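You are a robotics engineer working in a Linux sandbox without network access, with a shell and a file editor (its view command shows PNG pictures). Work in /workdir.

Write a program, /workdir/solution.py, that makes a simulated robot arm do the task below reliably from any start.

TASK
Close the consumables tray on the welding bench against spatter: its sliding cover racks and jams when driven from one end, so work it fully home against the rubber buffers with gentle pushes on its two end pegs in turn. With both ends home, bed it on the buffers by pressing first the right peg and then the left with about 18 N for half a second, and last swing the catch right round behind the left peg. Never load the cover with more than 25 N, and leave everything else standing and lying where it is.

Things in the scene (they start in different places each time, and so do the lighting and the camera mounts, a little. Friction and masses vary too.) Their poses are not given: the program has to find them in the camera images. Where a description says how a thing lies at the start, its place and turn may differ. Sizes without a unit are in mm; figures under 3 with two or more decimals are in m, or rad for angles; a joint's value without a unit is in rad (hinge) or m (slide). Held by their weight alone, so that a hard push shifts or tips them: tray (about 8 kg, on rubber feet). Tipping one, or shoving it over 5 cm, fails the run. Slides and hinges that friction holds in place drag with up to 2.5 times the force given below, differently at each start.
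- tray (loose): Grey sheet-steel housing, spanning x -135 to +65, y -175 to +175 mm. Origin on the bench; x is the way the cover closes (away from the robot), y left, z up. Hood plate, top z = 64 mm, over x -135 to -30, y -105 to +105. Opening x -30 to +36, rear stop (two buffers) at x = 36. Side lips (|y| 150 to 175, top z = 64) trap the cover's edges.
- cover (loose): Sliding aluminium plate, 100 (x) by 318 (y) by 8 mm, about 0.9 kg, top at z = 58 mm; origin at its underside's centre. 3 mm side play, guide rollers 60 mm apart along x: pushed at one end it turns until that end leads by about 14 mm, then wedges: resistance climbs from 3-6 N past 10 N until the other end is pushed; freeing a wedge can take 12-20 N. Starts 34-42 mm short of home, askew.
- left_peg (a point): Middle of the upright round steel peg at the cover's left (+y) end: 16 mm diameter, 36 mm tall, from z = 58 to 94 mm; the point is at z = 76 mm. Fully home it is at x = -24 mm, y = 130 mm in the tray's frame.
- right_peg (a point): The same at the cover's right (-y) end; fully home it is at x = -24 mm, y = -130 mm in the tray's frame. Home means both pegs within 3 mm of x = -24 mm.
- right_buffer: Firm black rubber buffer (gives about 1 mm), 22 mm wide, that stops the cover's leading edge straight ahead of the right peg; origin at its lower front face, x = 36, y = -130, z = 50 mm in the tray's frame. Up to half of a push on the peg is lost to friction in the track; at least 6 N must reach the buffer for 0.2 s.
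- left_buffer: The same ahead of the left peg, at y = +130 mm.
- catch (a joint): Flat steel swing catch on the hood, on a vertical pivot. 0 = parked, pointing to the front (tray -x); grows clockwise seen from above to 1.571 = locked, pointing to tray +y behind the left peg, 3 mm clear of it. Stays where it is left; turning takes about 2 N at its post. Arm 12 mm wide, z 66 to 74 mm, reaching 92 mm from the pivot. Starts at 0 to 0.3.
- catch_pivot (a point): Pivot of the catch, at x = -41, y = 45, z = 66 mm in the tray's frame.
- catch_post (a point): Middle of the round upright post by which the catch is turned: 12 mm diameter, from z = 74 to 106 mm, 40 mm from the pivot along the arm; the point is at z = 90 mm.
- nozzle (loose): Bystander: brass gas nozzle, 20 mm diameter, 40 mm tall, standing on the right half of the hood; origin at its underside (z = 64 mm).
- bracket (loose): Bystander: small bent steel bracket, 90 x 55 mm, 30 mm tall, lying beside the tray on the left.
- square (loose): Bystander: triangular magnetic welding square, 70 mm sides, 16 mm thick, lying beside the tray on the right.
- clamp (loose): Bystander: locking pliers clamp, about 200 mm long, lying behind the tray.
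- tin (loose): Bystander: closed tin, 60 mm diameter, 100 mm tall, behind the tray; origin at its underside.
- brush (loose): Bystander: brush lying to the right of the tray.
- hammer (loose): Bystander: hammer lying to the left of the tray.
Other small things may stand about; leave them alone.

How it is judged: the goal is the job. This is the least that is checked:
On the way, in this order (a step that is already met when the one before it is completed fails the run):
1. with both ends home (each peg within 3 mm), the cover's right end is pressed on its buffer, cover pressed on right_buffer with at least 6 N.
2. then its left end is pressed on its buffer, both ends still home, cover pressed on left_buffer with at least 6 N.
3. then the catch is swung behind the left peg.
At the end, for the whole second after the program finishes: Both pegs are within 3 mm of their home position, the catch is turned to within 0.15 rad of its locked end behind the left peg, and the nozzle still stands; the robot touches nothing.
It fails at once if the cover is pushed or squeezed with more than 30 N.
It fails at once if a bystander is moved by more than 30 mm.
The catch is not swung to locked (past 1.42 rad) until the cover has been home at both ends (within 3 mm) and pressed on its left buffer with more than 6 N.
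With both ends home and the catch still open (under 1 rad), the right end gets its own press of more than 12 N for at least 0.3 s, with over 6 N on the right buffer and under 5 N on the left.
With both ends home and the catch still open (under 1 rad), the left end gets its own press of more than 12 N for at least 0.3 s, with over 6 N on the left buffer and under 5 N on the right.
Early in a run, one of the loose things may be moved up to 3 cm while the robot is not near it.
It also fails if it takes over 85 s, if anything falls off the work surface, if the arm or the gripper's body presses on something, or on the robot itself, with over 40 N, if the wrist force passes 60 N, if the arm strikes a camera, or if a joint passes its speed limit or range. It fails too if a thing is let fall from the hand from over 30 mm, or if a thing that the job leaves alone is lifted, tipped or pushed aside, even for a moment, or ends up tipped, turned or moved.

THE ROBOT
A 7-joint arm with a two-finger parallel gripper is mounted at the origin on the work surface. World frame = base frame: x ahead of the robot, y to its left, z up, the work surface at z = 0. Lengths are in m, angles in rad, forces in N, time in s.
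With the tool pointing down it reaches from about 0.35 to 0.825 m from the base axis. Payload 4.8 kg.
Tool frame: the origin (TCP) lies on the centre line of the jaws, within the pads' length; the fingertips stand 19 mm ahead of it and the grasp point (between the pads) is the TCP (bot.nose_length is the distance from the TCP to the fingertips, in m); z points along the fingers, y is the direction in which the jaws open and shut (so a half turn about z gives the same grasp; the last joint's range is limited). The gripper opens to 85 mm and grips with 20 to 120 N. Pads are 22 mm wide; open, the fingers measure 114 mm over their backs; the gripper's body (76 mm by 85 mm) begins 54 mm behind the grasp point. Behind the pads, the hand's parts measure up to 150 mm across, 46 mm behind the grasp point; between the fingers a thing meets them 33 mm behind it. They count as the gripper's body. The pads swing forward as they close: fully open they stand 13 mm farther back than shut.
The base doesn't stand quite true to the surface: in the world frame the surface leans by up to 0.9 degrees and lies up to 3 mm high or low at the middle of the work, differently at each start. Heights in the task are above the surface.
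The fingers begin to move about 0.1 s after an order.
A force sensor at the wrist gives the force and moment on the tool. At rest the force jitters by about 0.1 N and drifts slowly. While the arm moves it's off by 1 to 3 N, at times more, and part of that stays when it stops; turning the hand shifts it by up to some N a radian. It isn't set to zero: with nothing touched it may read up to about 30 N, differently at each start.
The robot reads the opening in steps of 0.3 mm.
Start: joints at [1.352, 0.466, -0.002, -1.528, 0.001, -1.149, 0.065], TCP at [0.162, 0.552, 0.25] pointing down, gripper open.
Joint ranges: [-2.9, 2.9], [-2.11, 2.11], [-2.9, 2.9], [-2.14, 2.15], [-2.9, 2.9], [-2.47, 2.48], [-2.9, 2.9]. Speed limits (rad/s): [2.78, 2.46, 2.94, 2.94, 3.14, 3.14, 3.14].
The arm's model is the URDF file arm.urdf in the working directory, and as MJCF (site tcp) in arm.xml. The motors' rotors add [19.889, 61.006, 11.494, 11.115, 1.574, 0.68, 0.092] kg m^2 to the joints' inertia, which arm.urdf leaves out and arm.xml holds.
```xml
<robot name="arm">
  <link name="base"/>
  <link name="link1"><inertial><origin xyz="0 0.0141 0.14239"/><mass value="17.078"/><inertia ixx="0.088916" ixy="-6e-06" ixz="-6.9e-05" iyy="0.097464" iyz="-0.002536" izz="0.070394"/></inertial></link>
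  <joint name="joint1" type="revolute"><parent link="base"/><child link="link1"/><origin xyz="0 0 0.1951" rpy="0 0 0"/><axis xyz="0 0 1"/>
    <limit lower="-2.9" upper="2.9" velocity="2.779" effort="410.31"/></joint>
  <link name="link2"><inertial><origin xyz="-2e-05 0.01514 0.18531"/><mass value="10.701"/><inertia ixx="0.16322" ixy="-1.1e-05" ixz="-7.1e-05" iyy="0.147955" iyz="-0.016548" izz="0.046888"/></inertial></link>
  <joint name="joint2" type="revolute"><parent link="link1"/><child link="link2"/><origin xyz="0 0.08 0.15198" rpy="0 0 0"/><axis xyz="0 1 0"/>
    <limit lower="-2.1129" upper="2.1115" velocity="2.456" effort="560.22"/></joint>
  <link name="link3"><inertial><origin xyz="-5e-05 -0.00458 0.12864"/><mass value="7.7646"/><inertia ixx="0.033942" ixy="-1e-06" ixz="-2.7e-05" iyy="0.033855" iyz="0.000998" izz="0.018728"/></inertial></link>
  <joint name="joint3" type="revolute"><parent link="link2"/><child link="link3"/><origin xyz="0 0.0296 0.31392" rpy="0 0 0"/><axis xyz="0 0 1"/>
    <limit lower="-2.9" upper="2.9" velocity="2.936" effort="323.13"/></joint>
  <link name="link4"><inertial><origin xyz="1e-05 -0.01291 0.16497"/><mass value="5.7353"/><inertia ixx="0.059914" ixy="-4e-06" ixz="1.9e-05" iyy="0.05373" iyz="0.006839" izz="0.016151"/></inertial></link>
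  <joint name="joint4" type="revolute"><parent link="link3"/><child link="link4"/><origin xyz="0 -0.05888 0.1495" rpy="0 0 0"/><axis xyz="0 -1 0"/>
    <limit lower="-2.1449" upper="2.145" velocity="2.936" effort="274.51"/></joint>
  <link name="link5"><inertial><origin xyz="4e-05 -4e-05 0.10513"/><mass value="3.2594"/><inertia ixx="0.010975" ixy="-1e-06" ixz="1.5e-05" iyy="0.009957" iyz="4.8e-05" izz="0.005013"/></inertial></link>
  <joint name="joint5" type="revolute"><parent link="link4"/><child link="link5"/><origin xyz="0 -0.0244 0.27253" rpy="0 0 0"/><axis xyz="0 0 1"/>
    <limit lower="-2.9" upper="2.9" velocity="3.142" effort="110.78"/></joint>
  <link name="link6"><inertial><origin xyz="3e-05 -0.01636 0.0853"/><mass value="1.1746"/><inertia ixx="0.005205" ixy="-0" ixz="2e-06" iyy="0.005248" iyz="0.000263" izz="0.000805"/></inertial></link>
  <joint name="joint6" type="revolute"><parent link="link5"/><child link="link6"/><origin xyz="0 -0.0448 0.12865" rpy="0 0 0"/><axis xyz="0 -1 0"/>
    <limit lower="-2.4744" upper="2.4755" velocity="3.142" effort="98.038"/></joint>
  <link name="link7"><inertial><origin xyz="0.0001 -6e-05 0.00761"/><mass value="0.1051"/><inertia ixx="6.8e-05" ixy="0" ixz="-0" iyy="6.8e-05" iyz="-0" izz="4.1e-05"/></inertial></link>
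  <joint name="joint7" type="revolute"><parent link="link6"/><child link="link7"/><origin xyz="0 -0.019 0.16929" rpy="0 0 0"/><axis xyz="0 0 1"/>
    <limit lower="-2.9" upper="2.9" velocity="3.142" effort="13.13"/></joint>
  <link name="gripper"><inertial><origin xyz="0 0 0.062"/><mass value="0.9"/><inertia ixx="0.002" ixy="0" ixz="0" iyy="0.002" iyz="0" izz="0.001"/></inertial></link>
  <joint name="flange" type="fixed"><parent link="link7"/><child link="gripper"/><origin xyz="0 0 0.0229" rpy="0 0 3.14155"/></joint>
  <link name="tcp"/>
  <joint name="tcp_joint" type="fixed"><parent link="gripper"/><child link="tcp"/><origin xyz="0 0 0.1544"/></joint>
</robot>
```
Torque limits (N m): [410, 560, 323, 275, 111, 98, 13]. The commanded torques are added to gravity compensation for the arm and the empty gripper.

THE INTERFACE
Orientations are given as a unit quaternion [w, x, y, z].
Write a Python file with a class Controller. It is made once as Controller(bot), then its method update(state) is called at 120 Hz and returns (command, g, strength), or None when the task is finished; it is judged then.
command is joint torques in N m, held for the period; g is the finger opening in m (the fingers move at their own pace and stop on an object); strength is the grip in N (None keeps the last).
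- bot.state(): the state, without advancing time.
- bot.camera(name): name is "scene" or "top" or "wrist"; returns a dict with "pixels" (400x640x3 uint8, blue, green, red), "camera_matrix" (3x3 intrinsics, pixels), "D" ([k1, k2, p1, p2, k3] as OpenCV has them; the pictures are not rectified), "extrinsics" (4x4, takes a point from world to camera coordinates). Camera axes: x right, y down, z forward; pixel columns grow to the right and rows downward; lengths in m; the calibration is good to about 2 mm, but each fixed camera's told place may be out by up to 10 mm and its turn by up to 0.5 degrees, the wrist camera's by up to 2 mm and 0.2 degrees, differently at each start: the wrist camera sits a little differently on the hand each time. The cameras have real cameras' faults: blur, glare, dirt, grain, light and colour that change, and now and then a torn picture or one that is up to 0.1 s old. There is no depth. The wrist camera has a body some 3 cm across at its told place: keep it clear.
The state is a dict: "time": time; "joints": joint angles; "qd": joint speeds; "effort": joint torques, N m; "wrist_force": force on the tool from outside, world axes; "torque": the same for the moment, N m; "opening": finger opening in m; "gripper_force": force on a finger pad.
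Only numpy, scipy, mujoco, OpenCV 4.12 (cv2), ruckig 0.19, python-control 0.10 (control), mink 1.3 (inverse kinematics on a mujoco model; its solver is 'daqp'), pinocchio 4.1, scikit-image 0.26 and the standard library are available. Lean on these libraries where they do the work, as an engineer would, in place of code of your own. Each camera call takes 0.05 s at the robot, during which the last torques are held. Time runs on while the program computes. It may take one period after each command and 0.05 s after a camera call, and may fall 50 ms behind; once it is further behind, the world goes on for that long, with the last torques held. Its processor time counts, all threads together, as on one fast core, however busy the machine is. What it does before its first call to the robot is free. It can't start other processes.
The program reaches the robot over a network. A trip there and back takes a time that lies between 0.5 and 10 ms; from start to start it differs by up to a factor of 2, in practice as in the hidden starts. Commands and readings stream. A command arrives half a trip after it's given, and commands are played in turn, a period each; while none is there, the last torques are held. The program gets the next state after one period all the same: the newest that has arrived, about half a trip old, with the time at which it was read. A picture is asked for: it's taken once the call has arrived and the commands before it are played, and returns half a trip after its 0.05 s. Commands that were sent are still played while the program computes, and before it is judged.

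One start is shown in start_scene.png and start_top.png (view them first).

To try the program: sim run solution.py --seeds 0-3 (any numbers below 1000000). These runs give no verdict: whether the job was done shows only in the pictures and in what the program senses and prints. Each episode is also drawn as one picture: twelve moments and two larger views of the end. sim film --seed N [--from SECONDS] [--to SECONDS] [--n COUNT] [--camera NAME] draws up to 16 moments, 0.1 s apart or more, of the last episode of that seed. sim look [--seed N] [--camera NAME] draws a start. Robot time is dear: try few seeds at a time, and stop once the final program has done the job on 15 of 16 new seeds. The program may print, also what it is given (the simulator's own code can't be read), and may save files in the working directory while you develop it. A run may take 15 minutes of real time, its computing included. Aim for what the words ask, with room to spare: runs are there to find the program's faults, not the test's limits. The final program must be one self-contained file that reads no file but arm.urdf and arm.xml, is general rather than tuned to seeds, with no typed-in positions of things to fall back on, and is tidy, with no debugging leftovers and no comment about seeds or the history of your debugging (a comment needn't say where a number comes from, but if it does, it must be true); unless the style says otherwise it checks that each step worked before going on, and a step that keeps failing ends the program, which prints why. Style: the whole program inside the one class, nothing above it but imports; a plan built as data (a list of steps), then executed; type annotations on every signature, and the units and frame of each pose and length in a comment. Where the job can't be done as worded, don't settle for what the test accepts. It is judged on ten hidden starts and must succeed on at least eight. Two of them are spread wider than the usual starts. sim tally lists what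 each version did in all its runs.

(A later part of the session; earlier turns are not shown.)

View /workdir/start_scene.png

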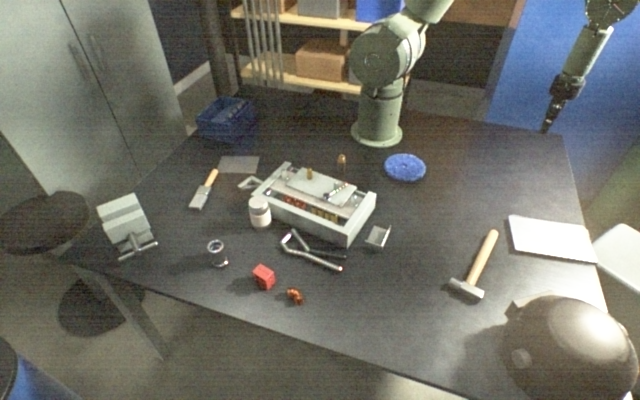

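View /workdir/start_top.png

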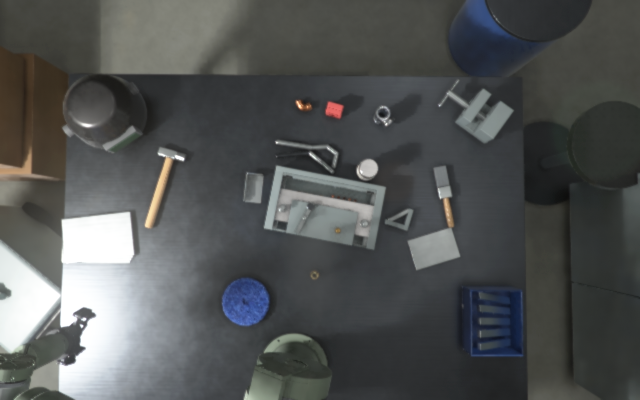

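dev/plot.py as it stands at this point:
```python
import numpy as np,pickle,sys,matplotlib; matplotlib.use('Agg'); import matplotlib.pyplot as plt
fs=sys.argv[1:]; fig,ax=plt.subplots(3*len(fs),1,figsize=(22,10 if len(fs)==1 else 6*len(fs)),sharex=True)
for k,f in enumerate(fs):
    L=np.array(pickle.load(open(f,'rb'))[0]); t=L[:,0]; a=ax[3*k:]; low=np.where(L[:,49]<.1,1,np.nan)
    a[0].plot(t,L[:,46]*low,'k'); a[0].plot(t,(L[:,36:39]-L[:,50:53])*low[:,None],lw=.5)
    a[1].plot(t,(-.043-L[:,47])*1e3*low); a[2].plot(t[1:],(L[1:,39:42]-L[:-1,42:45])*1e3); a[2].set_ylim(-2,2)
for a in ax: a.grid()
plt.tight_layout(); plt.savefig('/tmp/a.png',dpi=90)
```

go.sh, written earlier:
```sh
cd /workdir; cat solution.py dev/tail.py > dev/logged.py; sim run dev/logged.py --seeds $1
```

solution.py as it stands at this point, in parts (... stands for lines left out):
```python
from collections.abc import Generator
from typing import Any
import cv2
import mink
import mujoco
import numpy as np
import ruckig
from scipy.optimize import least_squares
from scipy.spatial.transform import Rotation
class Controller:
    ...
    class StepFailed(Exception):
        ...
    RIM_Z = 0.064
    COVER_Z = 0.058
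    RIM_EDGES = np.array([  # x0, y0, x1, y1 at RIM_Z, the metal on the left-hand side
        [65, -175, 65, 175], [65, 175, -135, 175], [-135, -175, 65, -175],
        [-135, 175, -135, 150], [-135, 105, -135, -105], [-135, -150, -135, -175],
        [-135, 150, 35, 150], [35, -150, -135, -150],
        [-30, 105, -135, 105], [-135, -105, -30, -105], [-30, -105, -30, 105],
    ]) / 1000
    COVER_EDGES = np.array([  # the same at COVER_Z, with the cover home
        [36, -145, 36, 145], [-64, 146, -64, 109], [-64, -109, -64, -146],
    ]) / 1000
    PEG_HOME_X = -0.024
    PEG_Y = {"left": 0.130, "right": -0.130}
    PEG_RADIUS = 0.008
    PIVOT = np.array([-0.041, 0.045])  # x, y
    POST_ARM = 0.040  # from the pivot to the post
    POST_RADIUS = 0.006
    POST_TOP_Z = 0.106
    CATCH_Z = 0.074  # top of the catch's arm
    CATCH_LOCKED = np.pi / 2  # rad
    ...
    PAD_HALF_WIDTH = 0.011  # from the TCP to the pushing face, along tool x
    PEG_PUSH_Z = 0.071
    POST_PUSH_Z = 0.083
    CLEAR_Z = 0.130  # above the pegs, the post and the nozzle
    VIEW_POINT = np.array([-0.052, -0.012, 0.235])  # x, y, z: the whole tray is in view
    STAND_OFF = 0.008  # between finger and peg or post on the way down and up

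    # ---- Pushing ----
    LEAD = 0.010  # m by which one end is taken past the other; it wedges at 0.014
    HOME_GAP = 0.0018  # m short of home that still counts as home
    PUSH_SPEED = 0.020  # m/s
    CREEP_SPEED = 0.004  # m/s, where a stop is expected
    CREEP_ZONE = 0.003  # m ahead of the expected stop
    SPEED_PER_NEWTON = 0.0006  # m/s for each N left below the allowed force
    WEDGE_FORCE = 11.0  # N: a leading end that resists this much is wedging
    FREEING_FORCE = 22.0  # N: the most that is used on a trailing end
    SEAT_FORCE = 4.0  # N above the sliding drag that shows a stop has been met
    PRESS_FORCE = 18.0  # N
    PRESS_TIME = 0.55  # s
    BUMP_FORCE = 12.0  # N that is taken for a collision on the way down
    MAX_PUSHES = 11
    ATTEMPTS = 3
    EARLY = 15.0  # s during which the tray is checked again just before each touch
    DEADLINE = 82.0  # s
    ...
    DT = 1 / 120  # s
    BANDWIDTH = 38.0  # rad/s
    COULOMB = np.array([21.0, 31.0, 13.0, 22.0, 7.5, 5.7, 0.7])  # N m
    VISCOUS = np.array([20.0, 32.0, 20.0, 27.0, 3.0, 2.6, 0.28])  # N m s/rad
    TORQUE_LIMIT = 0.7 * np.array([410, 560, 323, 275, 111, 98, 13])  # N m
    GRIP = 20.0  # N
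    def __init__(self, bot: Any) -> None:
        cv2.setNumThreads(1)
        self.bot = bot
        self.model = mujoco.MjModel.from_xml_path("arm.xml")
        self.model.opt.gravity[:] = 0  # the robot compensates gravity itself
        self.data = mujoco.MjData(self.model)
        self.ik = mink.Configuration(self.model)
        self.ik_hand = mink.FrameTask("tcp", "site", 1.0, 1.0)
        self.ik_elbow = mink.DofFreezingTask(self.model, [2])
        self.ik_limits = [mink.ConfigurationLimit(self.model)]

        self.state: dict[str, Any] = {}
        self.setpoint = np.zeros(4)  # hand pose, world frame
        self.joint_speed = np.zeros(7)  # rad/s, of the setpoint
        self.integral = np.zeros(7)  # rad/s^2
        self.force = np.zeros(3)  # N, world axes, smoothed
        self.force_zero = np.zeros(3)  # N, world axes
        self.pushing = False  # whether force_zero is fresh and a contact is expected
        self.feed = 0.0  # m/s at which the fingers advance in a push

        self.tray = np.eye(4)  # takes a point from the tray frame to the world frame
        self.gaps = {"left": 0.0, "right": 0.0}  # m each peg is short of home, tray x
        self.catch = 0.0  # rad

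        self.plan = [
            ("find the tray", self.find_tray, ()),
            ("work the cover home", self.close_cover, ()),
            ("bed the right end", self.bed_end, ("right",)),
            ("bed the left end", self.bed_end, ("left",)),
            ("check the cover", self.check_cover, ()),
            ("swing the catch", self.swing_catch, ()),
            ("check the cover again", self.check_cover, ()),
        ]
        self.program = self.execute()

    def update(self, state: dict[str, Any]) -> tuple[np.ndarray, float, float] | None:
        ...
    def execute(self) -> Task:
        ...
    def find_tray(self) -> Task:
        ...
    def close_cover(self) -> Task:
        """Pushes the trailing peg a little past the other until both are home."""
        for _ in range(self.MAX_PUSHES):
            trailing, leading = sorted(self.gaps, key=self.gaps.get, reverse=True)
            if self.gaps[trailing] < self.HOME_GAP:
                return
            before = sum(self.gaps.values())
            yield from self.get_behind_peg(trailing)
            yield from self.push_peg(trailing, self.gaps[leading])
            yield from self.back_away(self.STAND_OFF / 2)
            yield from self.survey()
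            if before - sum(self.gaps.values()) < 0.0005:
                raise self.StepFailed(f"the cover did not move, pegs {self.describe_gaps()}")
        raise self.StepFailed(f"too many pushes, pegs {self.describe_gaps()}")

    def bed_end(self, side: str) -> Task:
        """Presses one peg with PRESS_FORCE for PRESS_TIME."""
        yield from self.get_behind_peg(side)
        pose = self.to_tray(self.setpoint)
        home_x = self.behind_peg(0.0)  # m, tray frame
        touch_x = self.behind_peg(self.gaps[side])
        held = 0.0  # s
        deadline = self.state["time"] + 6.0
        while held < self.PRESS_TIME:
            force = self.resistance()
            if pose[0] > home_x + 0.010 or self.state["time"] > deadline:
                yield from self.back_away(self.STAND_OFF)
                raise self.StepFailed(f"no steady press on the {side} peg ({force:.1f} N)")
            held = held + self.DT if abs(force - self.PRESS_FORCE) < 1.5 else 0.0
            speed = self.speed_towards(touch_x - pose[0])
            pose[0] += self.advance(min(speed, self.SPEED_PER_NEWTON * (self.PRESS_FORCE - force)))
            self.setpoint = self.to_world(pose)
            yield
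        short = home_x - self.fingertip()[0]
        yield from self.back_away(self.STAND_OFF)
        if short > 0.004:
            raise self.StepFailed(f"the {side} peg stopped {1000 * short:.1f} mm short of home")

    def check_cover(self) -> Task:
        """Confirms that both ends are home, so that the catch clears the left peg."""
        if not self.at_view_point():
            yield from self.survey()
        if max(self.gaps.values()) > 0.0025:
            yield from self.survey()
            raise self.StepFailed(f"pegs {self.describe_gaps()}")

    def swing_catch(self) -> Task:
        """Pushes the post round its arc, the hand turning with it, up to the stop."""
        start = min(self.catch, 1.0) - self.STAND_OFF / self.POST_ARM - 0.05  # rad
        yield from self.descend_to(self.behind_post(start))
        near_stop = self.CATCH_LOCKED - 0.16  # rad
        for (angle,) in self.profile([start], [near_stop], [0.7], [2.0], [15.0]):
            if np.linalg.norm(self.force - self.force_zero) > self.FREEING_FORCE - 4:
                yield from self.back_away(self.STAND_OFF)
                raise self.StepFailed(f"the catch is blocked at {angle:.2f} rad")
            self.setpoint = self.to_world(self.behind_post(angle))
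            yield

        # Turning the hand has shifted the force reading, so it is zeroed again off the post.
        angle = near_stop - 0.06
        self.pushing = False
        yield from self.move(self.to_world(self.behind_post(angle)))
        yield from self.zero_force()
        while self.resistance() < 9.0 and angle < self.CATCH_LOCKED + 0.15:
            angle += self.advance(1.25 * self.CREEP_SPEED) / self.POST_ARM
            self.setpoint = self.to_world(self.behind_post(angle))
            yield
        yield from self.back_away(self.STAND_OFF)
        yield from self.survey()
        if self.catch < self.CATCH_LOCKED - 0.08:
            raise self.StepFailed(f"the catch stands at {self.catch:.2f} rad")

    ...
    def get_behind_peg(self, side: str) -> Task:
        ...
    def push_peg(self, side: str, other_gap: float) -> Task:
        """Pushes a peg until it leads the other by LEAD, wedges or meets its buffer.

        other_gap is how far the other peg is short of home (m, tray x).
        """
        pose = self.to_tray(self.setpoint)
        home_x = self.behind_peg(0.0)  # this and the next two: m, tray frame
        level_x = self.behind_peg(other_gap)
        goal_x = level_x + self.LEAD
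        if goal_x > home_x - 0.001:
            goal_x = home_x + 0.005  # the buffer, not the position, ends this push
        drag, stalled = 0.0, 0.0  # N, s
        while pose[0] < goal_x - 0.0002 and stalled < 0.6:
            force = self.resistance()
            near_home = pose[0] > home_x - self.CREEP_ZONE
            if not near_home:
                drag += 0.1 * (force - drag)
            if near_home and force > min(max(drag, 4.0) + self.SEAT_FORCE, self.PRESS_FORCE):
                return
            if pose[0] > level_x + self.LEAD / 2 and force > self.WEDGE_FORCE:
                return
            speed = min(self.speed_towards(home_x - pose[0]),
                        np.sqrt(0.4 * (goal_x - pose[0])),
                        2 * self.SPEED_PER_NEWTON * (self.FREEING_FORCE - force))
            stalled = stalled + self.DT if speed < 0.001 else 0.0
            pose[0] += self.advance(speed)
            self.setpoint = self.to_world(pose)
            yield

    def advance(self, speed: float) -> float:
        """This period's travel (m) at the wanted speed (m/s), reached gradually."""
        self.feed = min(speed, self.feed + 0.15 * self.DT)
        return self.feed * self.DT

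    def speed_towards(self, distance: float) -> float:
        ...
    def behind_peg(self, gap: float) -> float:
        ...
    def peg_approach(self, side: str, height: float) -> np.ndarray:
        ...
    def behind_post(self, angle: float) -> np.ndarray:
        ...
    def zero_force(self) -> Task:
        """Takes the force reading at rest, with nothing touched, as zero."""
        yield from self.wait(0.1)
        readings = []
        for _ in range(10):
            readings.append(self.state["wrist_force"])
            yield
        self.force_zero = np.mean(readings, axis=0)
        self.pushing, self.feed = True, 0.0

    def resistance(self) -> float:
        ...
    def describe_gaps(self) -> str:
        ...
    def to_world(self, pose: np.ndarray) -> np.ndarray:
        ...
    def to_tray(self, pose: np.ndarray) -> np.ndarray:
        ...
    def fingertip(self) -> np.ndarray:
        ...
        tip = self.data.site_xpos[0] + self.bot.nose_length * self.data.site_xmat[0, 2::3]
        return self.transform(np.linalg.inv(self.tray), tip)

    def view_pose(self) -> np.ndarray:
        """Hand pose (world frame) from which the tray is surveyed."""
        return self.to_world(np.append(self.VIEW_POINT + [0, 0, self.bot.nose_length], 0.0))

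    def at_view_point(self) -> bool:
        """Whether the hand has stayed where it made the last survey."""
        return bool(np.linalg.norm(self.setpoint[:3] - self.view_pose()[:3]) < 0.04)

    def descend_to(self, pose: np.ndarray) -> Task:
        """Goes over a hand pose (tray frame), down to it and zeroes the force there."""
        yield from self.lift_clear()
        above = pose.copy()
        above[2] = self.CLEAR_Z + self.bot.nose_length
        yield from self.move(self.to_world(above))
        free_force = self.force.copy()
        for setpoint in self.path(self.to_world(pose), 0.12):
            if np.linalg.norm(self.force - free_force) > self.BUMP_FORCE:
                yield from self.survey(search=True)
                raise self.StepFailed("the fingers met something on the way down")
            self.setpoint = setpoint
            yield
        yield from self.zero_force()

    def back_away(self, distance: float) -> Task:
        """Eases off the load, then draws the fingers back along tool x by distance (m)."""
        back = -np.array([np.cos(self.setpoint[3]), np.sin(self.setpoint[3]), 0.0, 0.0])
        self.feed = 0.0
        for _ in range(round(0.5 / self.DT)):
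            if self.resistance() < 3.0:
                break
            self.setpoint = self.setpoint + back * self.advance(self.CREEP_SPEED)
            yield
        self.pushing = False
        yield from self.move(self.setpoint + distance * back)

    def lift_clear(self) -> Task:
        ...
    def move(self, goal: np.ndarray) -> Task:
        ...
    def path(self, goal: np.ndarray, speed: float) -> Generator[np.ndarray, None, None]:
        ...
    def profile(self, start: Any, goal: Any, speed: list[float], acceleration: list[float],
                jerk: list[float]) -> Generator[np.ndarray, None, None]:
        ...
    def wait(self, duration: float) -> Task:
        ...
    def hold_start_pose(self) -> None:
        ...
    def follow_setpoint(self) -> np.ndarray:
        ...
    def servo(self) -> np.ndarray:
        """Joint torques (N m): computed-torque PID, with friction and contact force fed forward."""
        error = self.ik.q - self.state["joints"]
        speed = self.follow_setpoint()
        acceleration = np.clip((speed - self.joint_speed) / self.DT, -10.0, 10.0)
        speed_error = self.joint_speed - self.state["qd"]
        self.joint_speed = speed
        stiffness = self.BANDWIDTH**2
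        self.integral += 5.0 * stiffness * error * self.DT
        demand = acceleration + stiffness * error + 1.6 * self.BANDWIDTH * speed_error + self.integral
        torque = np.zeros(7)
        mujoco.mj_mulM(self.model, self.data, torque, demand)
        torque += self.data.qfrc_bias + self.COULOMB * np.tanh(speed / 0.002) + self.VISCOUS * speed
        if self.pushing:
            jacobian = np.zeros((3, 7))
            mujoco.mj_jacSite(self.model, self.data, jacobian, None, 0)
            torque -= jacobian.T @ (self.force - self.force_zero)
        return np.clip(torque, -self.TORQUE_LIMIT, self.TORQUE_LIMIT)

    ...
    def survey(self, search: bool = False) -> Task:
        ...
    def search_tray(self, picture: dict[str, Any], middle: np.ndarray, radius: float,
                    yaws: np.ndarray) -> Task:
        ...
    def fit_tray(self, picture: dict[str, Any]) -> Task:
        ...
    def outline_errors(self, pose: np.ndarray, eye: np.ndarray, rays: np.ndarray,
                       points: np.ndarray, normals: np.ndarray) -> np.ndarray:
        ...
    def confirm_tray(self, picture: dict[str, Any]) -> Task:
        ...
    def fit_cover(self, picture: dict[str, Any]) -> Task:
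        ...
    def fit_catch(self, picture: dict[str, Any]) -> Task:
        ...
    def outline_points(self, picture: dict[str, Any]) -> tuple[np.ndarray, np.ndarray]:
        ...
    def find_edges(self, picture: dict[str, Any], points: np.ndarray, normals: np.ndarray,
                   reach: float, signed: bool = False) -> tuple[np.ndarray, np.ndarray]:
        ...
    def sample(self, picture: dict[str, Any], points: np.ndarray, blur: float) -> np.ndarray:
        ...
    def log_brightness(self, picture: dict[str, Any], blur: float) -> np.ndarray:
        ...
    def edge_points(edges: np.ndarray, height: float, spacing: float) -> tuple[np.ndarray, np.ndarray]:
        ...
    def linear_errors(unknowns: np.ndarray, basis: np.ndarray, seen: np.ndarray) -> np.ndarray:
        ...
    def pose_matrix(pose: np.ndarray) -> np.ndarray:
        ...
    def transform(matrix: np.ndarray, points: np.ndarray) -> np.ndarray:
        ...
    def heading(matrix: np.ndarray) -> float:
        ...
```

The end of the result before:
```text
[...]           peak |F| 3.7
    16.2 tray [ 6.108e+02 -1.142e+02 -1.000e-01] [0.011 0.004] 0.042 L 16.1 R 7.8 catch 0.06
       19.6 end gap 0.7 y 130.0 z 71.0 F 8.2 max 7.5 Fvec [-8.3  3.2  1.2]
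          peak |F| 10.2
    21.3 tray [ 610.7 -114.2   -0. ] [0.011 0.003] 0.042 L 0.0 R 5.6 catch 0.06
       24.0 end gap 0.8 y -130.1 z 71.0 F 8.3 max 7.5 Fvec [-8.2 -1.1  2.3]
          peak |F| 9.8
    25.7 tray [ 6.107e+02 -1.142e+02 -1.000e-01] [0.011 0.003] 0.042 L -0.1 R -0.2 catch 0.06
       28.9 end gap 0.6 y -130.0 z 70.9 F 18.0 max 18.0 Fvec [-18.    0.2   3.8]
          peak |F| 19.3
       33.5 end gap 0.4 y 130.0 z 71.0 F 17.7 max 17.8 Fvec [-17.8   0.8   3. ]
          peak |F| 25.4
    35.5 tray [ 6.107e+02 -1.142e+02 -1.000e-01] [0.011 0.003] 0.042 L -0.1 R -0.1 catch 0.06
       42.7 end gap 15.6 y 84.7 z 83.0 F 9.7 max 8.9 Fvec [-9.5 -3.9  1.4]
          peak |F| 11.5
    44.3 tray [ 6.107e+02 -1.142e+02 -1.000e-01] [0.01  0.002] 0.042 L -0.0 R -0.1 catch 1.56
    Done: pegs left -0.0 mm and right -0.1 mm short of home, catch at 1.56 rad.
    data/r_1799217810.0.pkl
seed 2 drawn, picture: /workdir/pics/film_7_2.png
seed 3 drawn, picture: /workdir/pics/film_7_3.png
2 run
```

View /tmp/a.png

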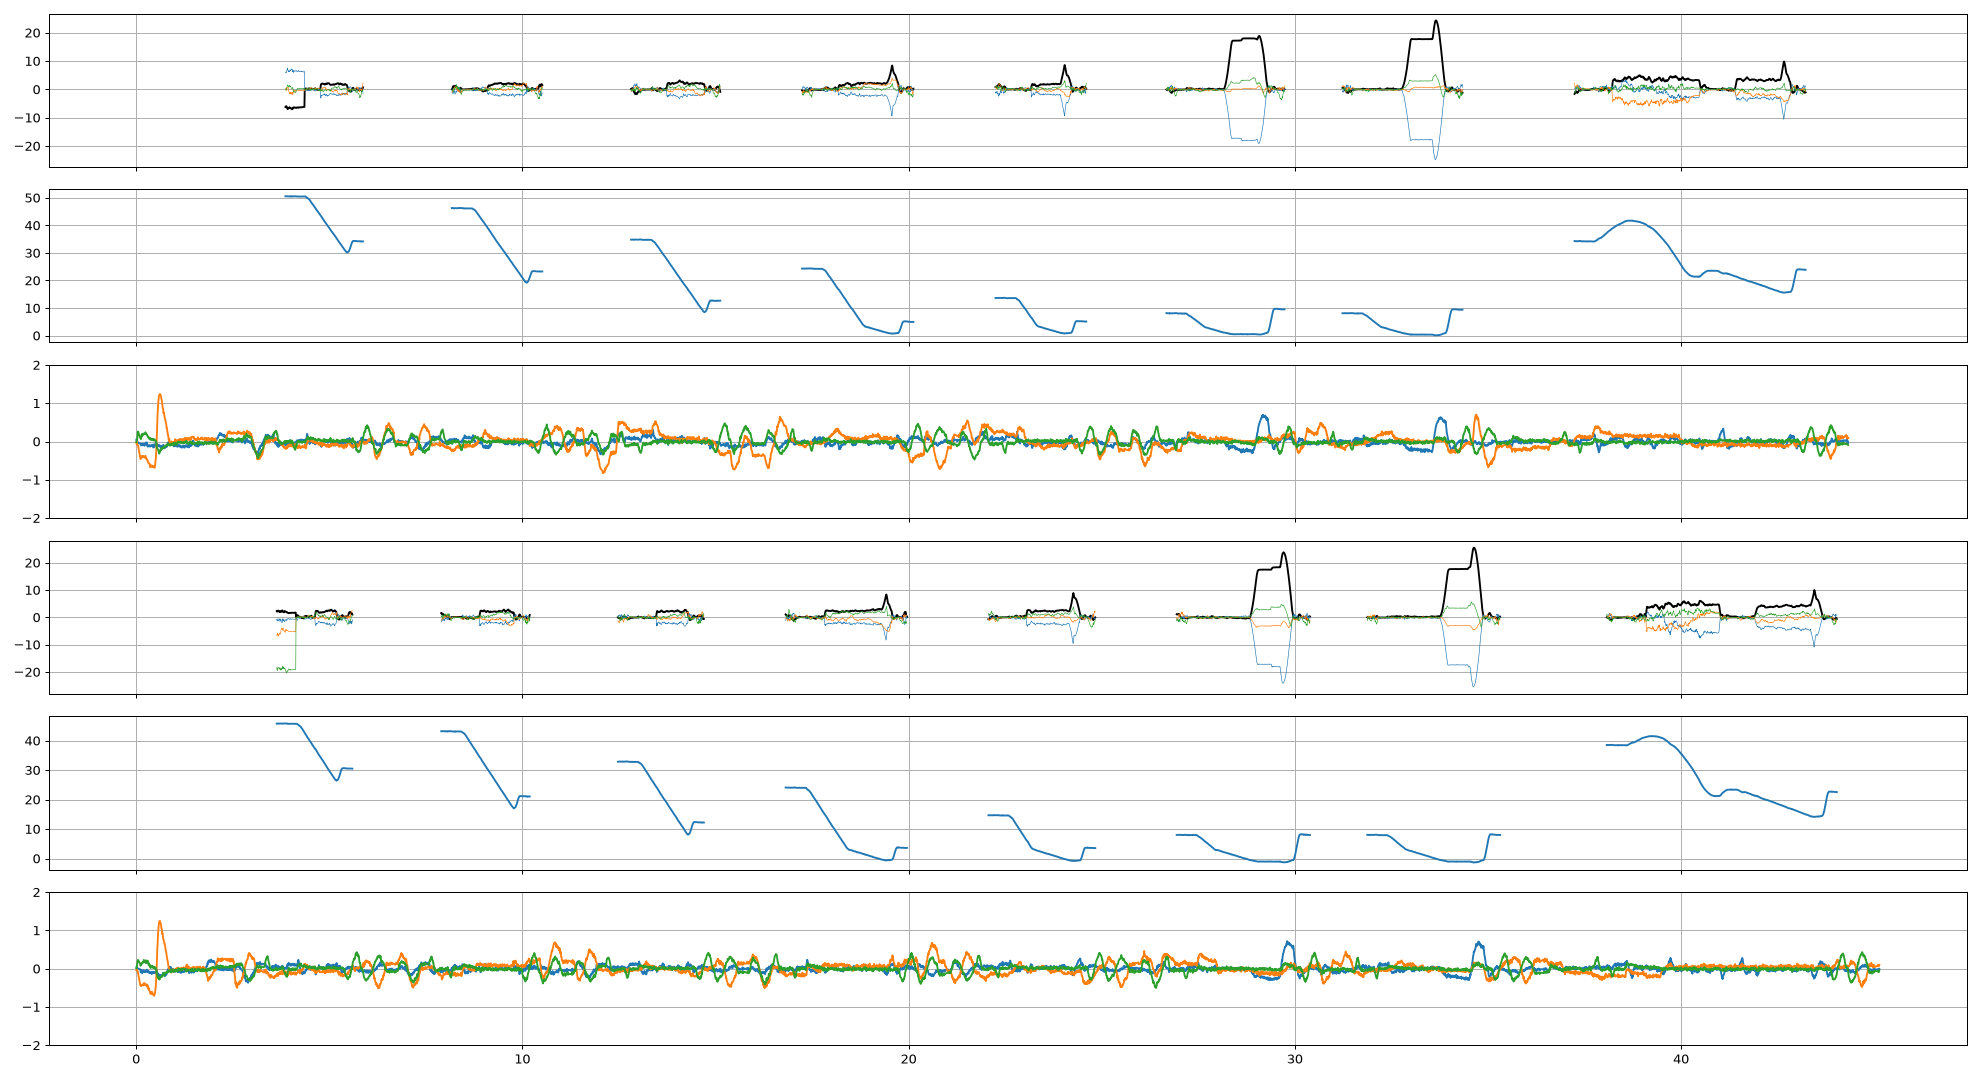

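```bash
cd /workdir; python - <<'E'
import numpy as np,pickle
L=np.array(pickle.load(open('data/r_1799217815.7.pkl','rb'))[0]); np.set_printoptions(precision=2,suppress=True,linewidth=220)
j=[0,1,3,5]
for i in np.where((L[:,0]>33.7)&(L[:,0]<35))[0][::4]:
    r=L[i];print('%.2f F%.1f'%(r[0],r[46]),'e',((L[i-1,15:22]-r[1:8])*1e3)[j],'vref',r[22:29][j]*1e3,'qd',r[8:15][j]*1e3,'tau',r[29:36][j])
E
```

```text
33.71 F0.4 e [0.04 0.03 0.01 0.02] vref [-0.5   6.31 12.46 -6.15] qd [-2.61  7.01 13.45 -5.52] tau [-18.31  32.36  22.08  -5.69]
33.74 F0.4 e [ 0.06  0.   -0.02 -0.05] vref [-0.5   6.31 12.46 -6.15] qd [-1.15  6.39 11.87 -6.88] tau [-19.42  32.52  22.87  -5.7 ]
33.77 F0.5 e [ 0.05  0.    0.04 -0.  ] vref [-0.5   6.31 12.47 -6.15] qd [-0.27  5.8  12.72 -7.44] tau [-21.09  35.02  23.31  -5.58]
33.81 F2.0 e [0.04 0.07 0.06 0.1 ] vref [-0.5   6.31 12.47 -6.16] qd [-0.4   6.38 12.4  -8.87] tau [-21.03  39.15  24.76  -4.89]
33.84 F4.2 e [ 0.03 -0.03  0.05  0.29] vref [-0.5   6.31 12.47 -6.16] qd [-0.33  6.06 11.6  -8.73] tau [-21.36  30.39  26.72  -3.86]
33.88 F7.2 e [ 0.01 -0.03  0.08  0.35] vref [-0.5   6.31 12.47 -6.16] qd [ 0.83  6.78 12.45 -7.73] tau [-23.79  28.08  28.38  -2.74]
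33.91 F10.8 e [ 0.01 -0.    0.08  0.4 ] vref [-0.5   6.32 12.48 -6.16] qd [-0.2   4.73 11.95 -5.06] tau [-22.5   37.77  30.76  -1.49]
33.94 F14.6 e [-0.04 -0.04  0.14  0.38] vref [-0.26  3.27  6.45 -3.19] qd [-0.77  3.7   9.94 -0.3 ] tau [-20.57  19.34  30.17   0.22]
33.98 F17.3 e [-0.02  0.06  0.08  0.34] vref [-0.06  0.7   1.39 -0.68] qd [ 0.02 -0.1   0.48 -0.13] tau [-18.79  16.81  25.83   4.67]
34.01 F17.6 e [-0.01  0.03  0.12  0.38] vref [-0.03  0.33  0.66 -0.32] qd [-0.08  0.67  0.22  0.01] tau [-18.58   5.94  21.32   5.88]
34.04 F17.6 e [-0.02  0.05  0.18  0.35] vref [-0.03  0.34  0.67 -0.33] qd [ 0.08 -0.3  -0.31  0.17] tau [-19.52  11.65  23.26   5.91]
34.08 F17.7 e [-0.04  0.01  0.2   0.31] vref [-0.02  0.3   0.59 -0.29] qd [-0.22  0.01 -0.05  0.05] tau [-20.     6.52  23.25   6.05]
34.11 F17.7 e [-0.07  0.03  0.2   0.28] vref [-0.03  0.33  0.64 -0.32] qd [-1.1  -0.18 -0.1  -0.14] tau [-19.78   9.84  24.39   6.01]
34.14 F17.7 e [-0.03  0.04  0.19  0.3 ] vref [-0.02  0.31  0.62 -0.31] qd [ 0.31 -0.34 -0.28  0.07] tau [-20.86  11.81  24.7    6.12]
34.17 F17.7 e [-0.07  0.1   0.24  0.31] vref [-0.02  0.31  0.6  -0.3 ] qd [-0.11  0.22  0.41  0.04] tau [-21.96  16.58  25.56   6.21]
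34.21 F17.7 e [-0.04  0.07  0.29  0.22] vref [-0.03  0.33  0.65 -0.32] qd [ 0.34 -0.51 -0.34 -0.43] tau [-21.91  17.89  28.24   6.14]
34.24 F17.7 e [-0.06  0.07  0.29  0.24] vref [-0.03  0.32  0.63 -0.31] qd [ 0.35  0.2   0.2  -0.02] tau [-22.75  16.91  28.38   6.22]
34.27 F17.7 e [-0.06  0.1   0.29  0.24] vref [-0.02  0.3   0.6  -0.3 ] qd [-0.35  0.05  0.11  0.21] tau [-21.85  21.36  29.     6.31]
34.31 F17.7 e [-0.03  0.09  0.28  0.18] vref [-0.02  0.29  0.56 -0.28] qd [ 0.47  0.18 -0.33 -0.38] tau [-22.14  20.68  29.63   6.39]
34.34 F17.7 e [-0.01  0.1   0.3   0.25] vref [-0.02  0.3   0.58 -0.29] qd [ 0.06 -0.72  0.13 -0.05] tau [-21.34  27.24  30.73   6.47]
34.38 F17.7 e [-0.03  0.11  0.35  0.21] vref [-0.02  0.3   0.59 -0.29] qd [-0.28 -0.64 -0.47 -0.46] tau [-21.89  30.14  33.09   6.5 ]
34.41 F17.7 e [-0.05  0.14  0.37  0.2 ] vref [-0.02  0.28  0.55 -0.27] qd [ 0.02  0.43  0.09 -0.18] tau [-23.44  30.49  33.69   6.57]
34.44 F17.7 e [0.   0.11 0.36 0.18] vref [-0.02  0.28  0.56 -0.28] qd [-0.74  0.15  0.1  -0.2 ] tau [-20.64  30.27  34.71   6.6 ]
34.48 F17.7 e [-0.11  0.15  0.45  0.15] vref [-0.02  0.29  0.57 -0.28] qd [-0.25  2.29 -0.01 -0.02] tau [-25.46  28.18  37.85   6.61]
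34.51 F18.3 e [-0.04  0.09  0.41  0.22] vref [ 0.02 -0.25 -0.5   0.25] qd [0.04 0.46 0.64 0.44] tau [-23.43  21.81  25.62   8.41]
34.54 F18.5 e [-0.03  0.    0.14  0.23] vref [  0.5   -6.33 -12.48   6.15] qd [-0.31  0.07  0.21  7.63] tau [-16.87 -36.08  -3.94  13.32]
34.58 F21.6 e [-0.   -0.21 -0.21  0.06] vref [  0.5   -6.32 -12.47   6.15] qd [-0.18 -2.12 -0.01 11.22] tau [-16.45 -47.18  -7.82  13.99]
34.61 F24.5 e [ 0.03 -0.26 -0.58  0.07] vref [  0.5   -6.32 -12.47   6.15] qd [-0.44 -6.27 -0.31  9.04] tau [-15.13 -40.24 -13.77  15.01]
34.64 F25.5 e [ 0.   -0.21 -0.73 -0.13] vref [  0.5   -6.32 -12.47   6.15] qd [ -0.01  -6.25 -11.54  12.54] tau [-16.37 -39.75  -9.54  15.02]
34.67 F24.6 e [ 0.01 -0.21 -0.71 -0.43] vref [  0.5   -6.32 -12.47   6.14] qd [ -0.17  -7.94 -13.3   14.09] tau [-16.05 -36.88 -10.43  14.24]
34.71 F22.3 e [-0.   -0.18 -0.7  -0.63] vref [  0.5   -6.32 -12.46   6.14] qd [ -0.44  -7.75 -16.83  12.35] tau [-15.92 -37.47 -11.    13.2 ]
34.74 F18.9 e [ 0.08 -0.12 -0.62 -0.93] vref [  0.5   -6.32 -12.46   6.14] qd [  0.04  -7.32 -16.28   9.45] tau [-13.37 -35.99 -13.61  11.67]
34.77 F14.5 e [ 0.07 -0.09 -0.52 -1.04] vref [  0.5   -6.32 -12.46   6.14] qd [  0.08  -5.32 -18.14   6.42] tau [-13.21 -42.09 -14.41  10.02]
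34.81 F9.5 e [ 0.08 -0.12 -0.41 -1.11] vref [  0.5   -6.32 -12.46   6.14] qd [ -0.88  -6.34 -17.26   3.16] tau [-10.98 -41.97 -17.03   8.16]
34.84 F4.7 e [ 0.09 -0.04 -0.34 -1.1 ] vref [  0.5   -6.32 -12.45   6.14] qd [  0.31  -7.31 -16.63   1.82] tau [-11.86 -31.19 -20.36   6.35]
34.88 F1.2 e [ 0.15  0.   -0.32 -1.03] vref [  0.56  -7.08 -13.96   6.88] qd [-0.28 -1.32 -8.8  -0.03] tau [ -6.89 -67.62 -37.71   4.79]
34.91 F-0.2 e [ 0.16 -0.21 -0.42 -0.39] vref [  3.76 -47.31 -93.25  45.94] qd [ -0.35 -36.17 -75.77  -0.25] tau [  15.48 -147.13  -63.03    7.37]
34.94 F-0.2 e [ 0.33 -0.26 -0.46  0.38] vref [   7.62  -95.13 -187.44   92.3 ] qd [   2.93  -92.63 -184.68   80.38] tau [  23.59 -105.32  -50.92    6.76]
34.98 F0.1 e [ 0.44 -0.07 -0.15  0.4 ] vref [   8.72 -107.76 -212.17  104.41] qd [   8.46 -113.65 -223.59  108.84] tau [ 21.92 -24.31 -24.82   6.08]
```

```bash
cd /workdir; python - <<'E'
s=open('solution.py').read()
def rep(a,b,n=1):
    global s
    assert s.count(a)==n,(a,s.count(a)); s=s.replace(a,b)
rep("""        self.feed = 0.0
        for _ in range(round(0.5""","""        self.stop_pushing()
        for _ in range(round(0.5""")
rep("""        self.pushing = False
        yield from self.move(self.setpoint + distance""","""        yield from self.move(self.setpoint + distance""")
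rep("""        self.pushing = False
        yield from self.move(self.to_world(self.behind_post""","""        self.stop_pushing()
        yield from self.move(self.to_world(self.behind_post""")
rep('''        """This period's travel (m) at the wanted speed (m/s), reached gradually."""
        self.feed = min(speed, self.feed + 0.15 * self.DT)
        return self.feed * self.DT
''','''        """This period's travel (m) at the wanted speed (m/s), reached gradually, never back."""
        self.feed = float(np.clip(speed, 0.0, self.feed + 0.15 * self.DT))
        return self.feed * self.DT

    def stop_pushing(self) -> None:
        """Drops the effort stored in the servo, which would drive the wrist on as the arm reverses."""
        self.pushing, self.feed = False, 0.0
        self.integral[:] = 0.0
''')
rep("""        self.integral += 5.0 * stiffness * error * self.DT
""","""        if not self.pushing:  # in a slow push it would wind up against the joints' friction
            self.integral += 5.0 * stiffness * error * self.DT
""")
rep("""        self.pushing, self.feed = True, 0.0
""","""        self.pushing, self.feed = True, 0.0
        self.integral[:] = 0.0
""")
rep("CREEP_ZONE = 0.003","CREEP_ZONE = 0.005")
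rep("""            if pose[0] > home_x + 0.010 or self.state["time"] > deadline:""","""            if force > self.MAX_FORCE or pose[0] > home_x + 0.010 or self.state["time"] > deadline:""")
rep("abs(force - self.PRESS_FORCE) < 1.5","abs(force - self.PRESS_FORCE) < 2.0")
rep("    FREEING_FORCE = 22.0  # N: the most that is used on a trailing end\n","    MAX_FORCE = 22.0  # N: the most that is used, enough to free a wedge\n")
s=s.replace("FREEING_FORCE","MAX_FORCE")
rep("""        if not self.at_view_point():
            yield from self.survey()
        if max(self.gaps.values()) > 0.0025:
            yield from self.survey()
""","""        yield from self.survey()
        if max(self.gaps.values()) > self.HOME_GAP:
""")
i=s.index("    def at_view_point"); j=s.index("    def descend_to"); s=s[:i]+s[j:]
rep("""        start = min(self.catch, 1.0) - self.STAND_OFF / self.POST_ARM - 0.05  # rad
""","""        start = -self.STAND_OFF / self.POST_ARM  # rad: behind the post even when fully parked
""")
rep("""            if near_home and force > min(max(drag, 4.0) + self.SEAT_FORCE, self.PRESS_FORCE):
                return
""","""            if near_home and force > min(max(drag, 4.0) + self.seat_force[side], self.PRESS_FORCE):
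                self.seat_force[side] += self.SEAT_FORCE  # firmer, should it need another push
                return
            if force > self.MAX_FORCE:
                return
""")
rep("""        self.catch = 0.0  # rad
""","""        self.catch = 0.0  # rad
        self.seat_force = dict.fromkeys(self.PEG_Y, self.SEAT_FORCE)  # N
""")
rep("HOME_GAP = 0.0018","HOME_GAP = 0.0015")
rep("if max(self.gaps.values()) > self.HOME_GAP:","if max(self.gaps.values()) > self.CHECK_GAP:")
rep("""    PUSH_SPEED =""","""    CHECK_GAP = 0.0025  # m short of home at which the catch still clears the left peg
    PUSH_SPEED =""")
rep("# m short of home that still counts as home","# m short of home at which an end needs no further push")
open('solution.py','w').write(s)
E
bash dev/go.sh 4-5; python dev/plot.py $(ls data/r_*|tail -2)
```

View /tmp/a.png

```text
seed 4: ran (41.68 s)
  peaks (forces smoothed over 0.04 s; joint_speed as a share of its limit): {'wrist_N': 19.09, 'joint_speed': 0.55}
  printed:
    2.6 tray [620.7 -65.4   1.8] [-0.012 -0.008] -0.207 L 35.7 R 38.0 catch 0.08
       5.3 end gap 25.7 y -130.1 z 71.0 F 2.1 max 2.9 Fvec [-2.5 -1.4  0.5]
          peak |F| 3.4
    6.8 tray [620.8 -65.5   1.8] [-0.012 -0.009] -0.207 L 34.1 R 24.1 catch 0.08
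       10.0 end gap 13.9 y 130.1 z 71.1 F 1.7 max 2.7 Fvec [-1.4  1.4 -0.3]
          peak |F| 3.8
    11.5 tray [620.8 -65.4   1.8] [-0.012 -0.009] -0.207 L 13.2 R 21.6 catch 0.08
       14.9 end gap 3.2 y -130.2 z 71.0 F 2.2 max 2.9 Fvec [-2.6 -1.4  0.3]
          peak |F| 3.9
    16.4 tray [620.7 -65.4   1.8] [-0.012 -0.009] -0.207 L 10.8 R 1.6 catch 0.08
       19.8 end gap 0.4 y 130.1 z 71.0 F 8.5 max 7.8 Fvec [-8.1  2.7  4. ]
          peak |F| 10.7
    21.5 tray [620.8 -65.4   1.8] [-0.012 -0.009] -0.207 L 0.0 R 0.0 catch 0.08
       24.8 end gap 0.9 y -130.2 z 71.0 F 17.5 max 17.6 Fvec [-17.2   3.5   3. ]
          peak |F| 18.1
       29.5 end gap 0.1 y 130.3 z 70.9 F 18.2 max 18.2 Fvec [-17.8   3.9   6.2]
          peak |F| 19.5
    31.4 tray [620.7 -65.4   1.8] [-0.013 -0.009] -0.207 L -0.0 R -0.1 catch 0.08
       38.5 end gap 15.5 y 84.8 z 82.9 F 9.6 max 8.7 Fvec [-9.6  0.9  3.4]
          peak |F| 11.6
    40.0 tray [620.8 -65.4   1.9] [-0.012 -0.009] -0.206 L -0.1 R 0.0 catch 1.60
    40.4 tray [620.8 -65.4   1.9] [-0.012 -0.008] -0.207 L -0.1 R -0.0 catch 1.59
    Done: pegs left -0.1 mm and right -0.0 mm short of home, catch at 1.59 rad.
    data/r_1799218115.2.pkl
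seed 5: ran (40.64 s)
  peaks (forces smoothed over 0.04 s; joint_speed as a share of its limit): {'wrist_N': 18.5, 'joint_speed': 0.55}
  printed:
    2.6 tray [ 5.536e+02 -5.080e+01 -4.000e-01] [-0.005  0.012] -0.026 L 36.3 R 34.5 catch 0.23
       5.3 end gap 24.5 y 129.8 z 71.0 F 2.0 max 3.1 Fvec [-1.9  2.1  0.4]
          peak |F| 4.5
    6.9 tray [ 5.536e+02 -5.080e+01 -4.000e-01] [-0.006  0.012] -0.027 L 21.5 R 32.8 catch 0.23
       10.1 end gap 11.5 y -130.3 z 71.0 F 1.7 max 3.1 Fvec [-1.7 -2.2  0.2]
          peak |F| 5.0
    11.6 tray [ 5.536e+02 -5.080e+01 -5.000e-01] [-0.006  0.012] -0.026 L 18.8 R 9.1 catch 0.23
       15.1 end gap 2.2 y 129.8 z 71.0 F 8.6 max 7.9 Fvec [-8.5  4.   2.2]
          peak |F| 10.6
    16.8 tray [ 5.536e+02 -5.070e+01 -5.000e-01] [-0.006  0.012] -0.027 L -0.1 R 7.0 catch 0.22
       19.6 end gap 1.9 y -130.4 z 71.0 F 8.0 max 7.3 Fvec [-8.  -0.7  2.9]
          peak |F| 9.6
    21.2 tray [ 5.536e+02 -5.070e+01 -4.000e-01] [-0.006  0.011] -0.026 L 0.0 R -0.0 catch 0.23
       24.4 end gap 1.7 y -130.4 z 71.0 F 17.9 max 17.9 Fvec [-17.9   0.9   5. ]
          peak |F| 18.9
       28.8 end gap 1.9 y 129.8 z 70.9 F 17.4 max 17.4 Fvec [-17.4   1.6   5.2]
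          peak |F| 18.3
    30.6 tray [ 5.536e+02 -5.080e+01 -5.000e-01] [-0.006  0.013] -0.027 L 0.0 R -0.0 catch 0.23
       37.4 end gap 17.1 y 83.7 z 83.0 F 9.1 max 8.3 Fvec [-9.  -3.8  0.9]
          peak |F| 11.0
    39.0 tray [ 5.536e+02 -5.070e+01 -5.000e-01] [-0.006  0.012] -0.026 L 0.0 R -0.0 catch 1.57
    39.3 tray [ 5.536e+02 -5.080e+01 -5.000e-01] [-0.006  0.013] -0.027 L 0.0 R -0.0 catch 1.58
    Done: pegs left 0.0 mm and right -0.0 mm short of home, catch at 1.58 rad.
    data/r_1799218111.0.pkl
seed 4 drawn, picture: /workdir/pics/film_9_4.png
seed 5 drawn, picture: /workdir/pics/film_9_5.png
2 run
```

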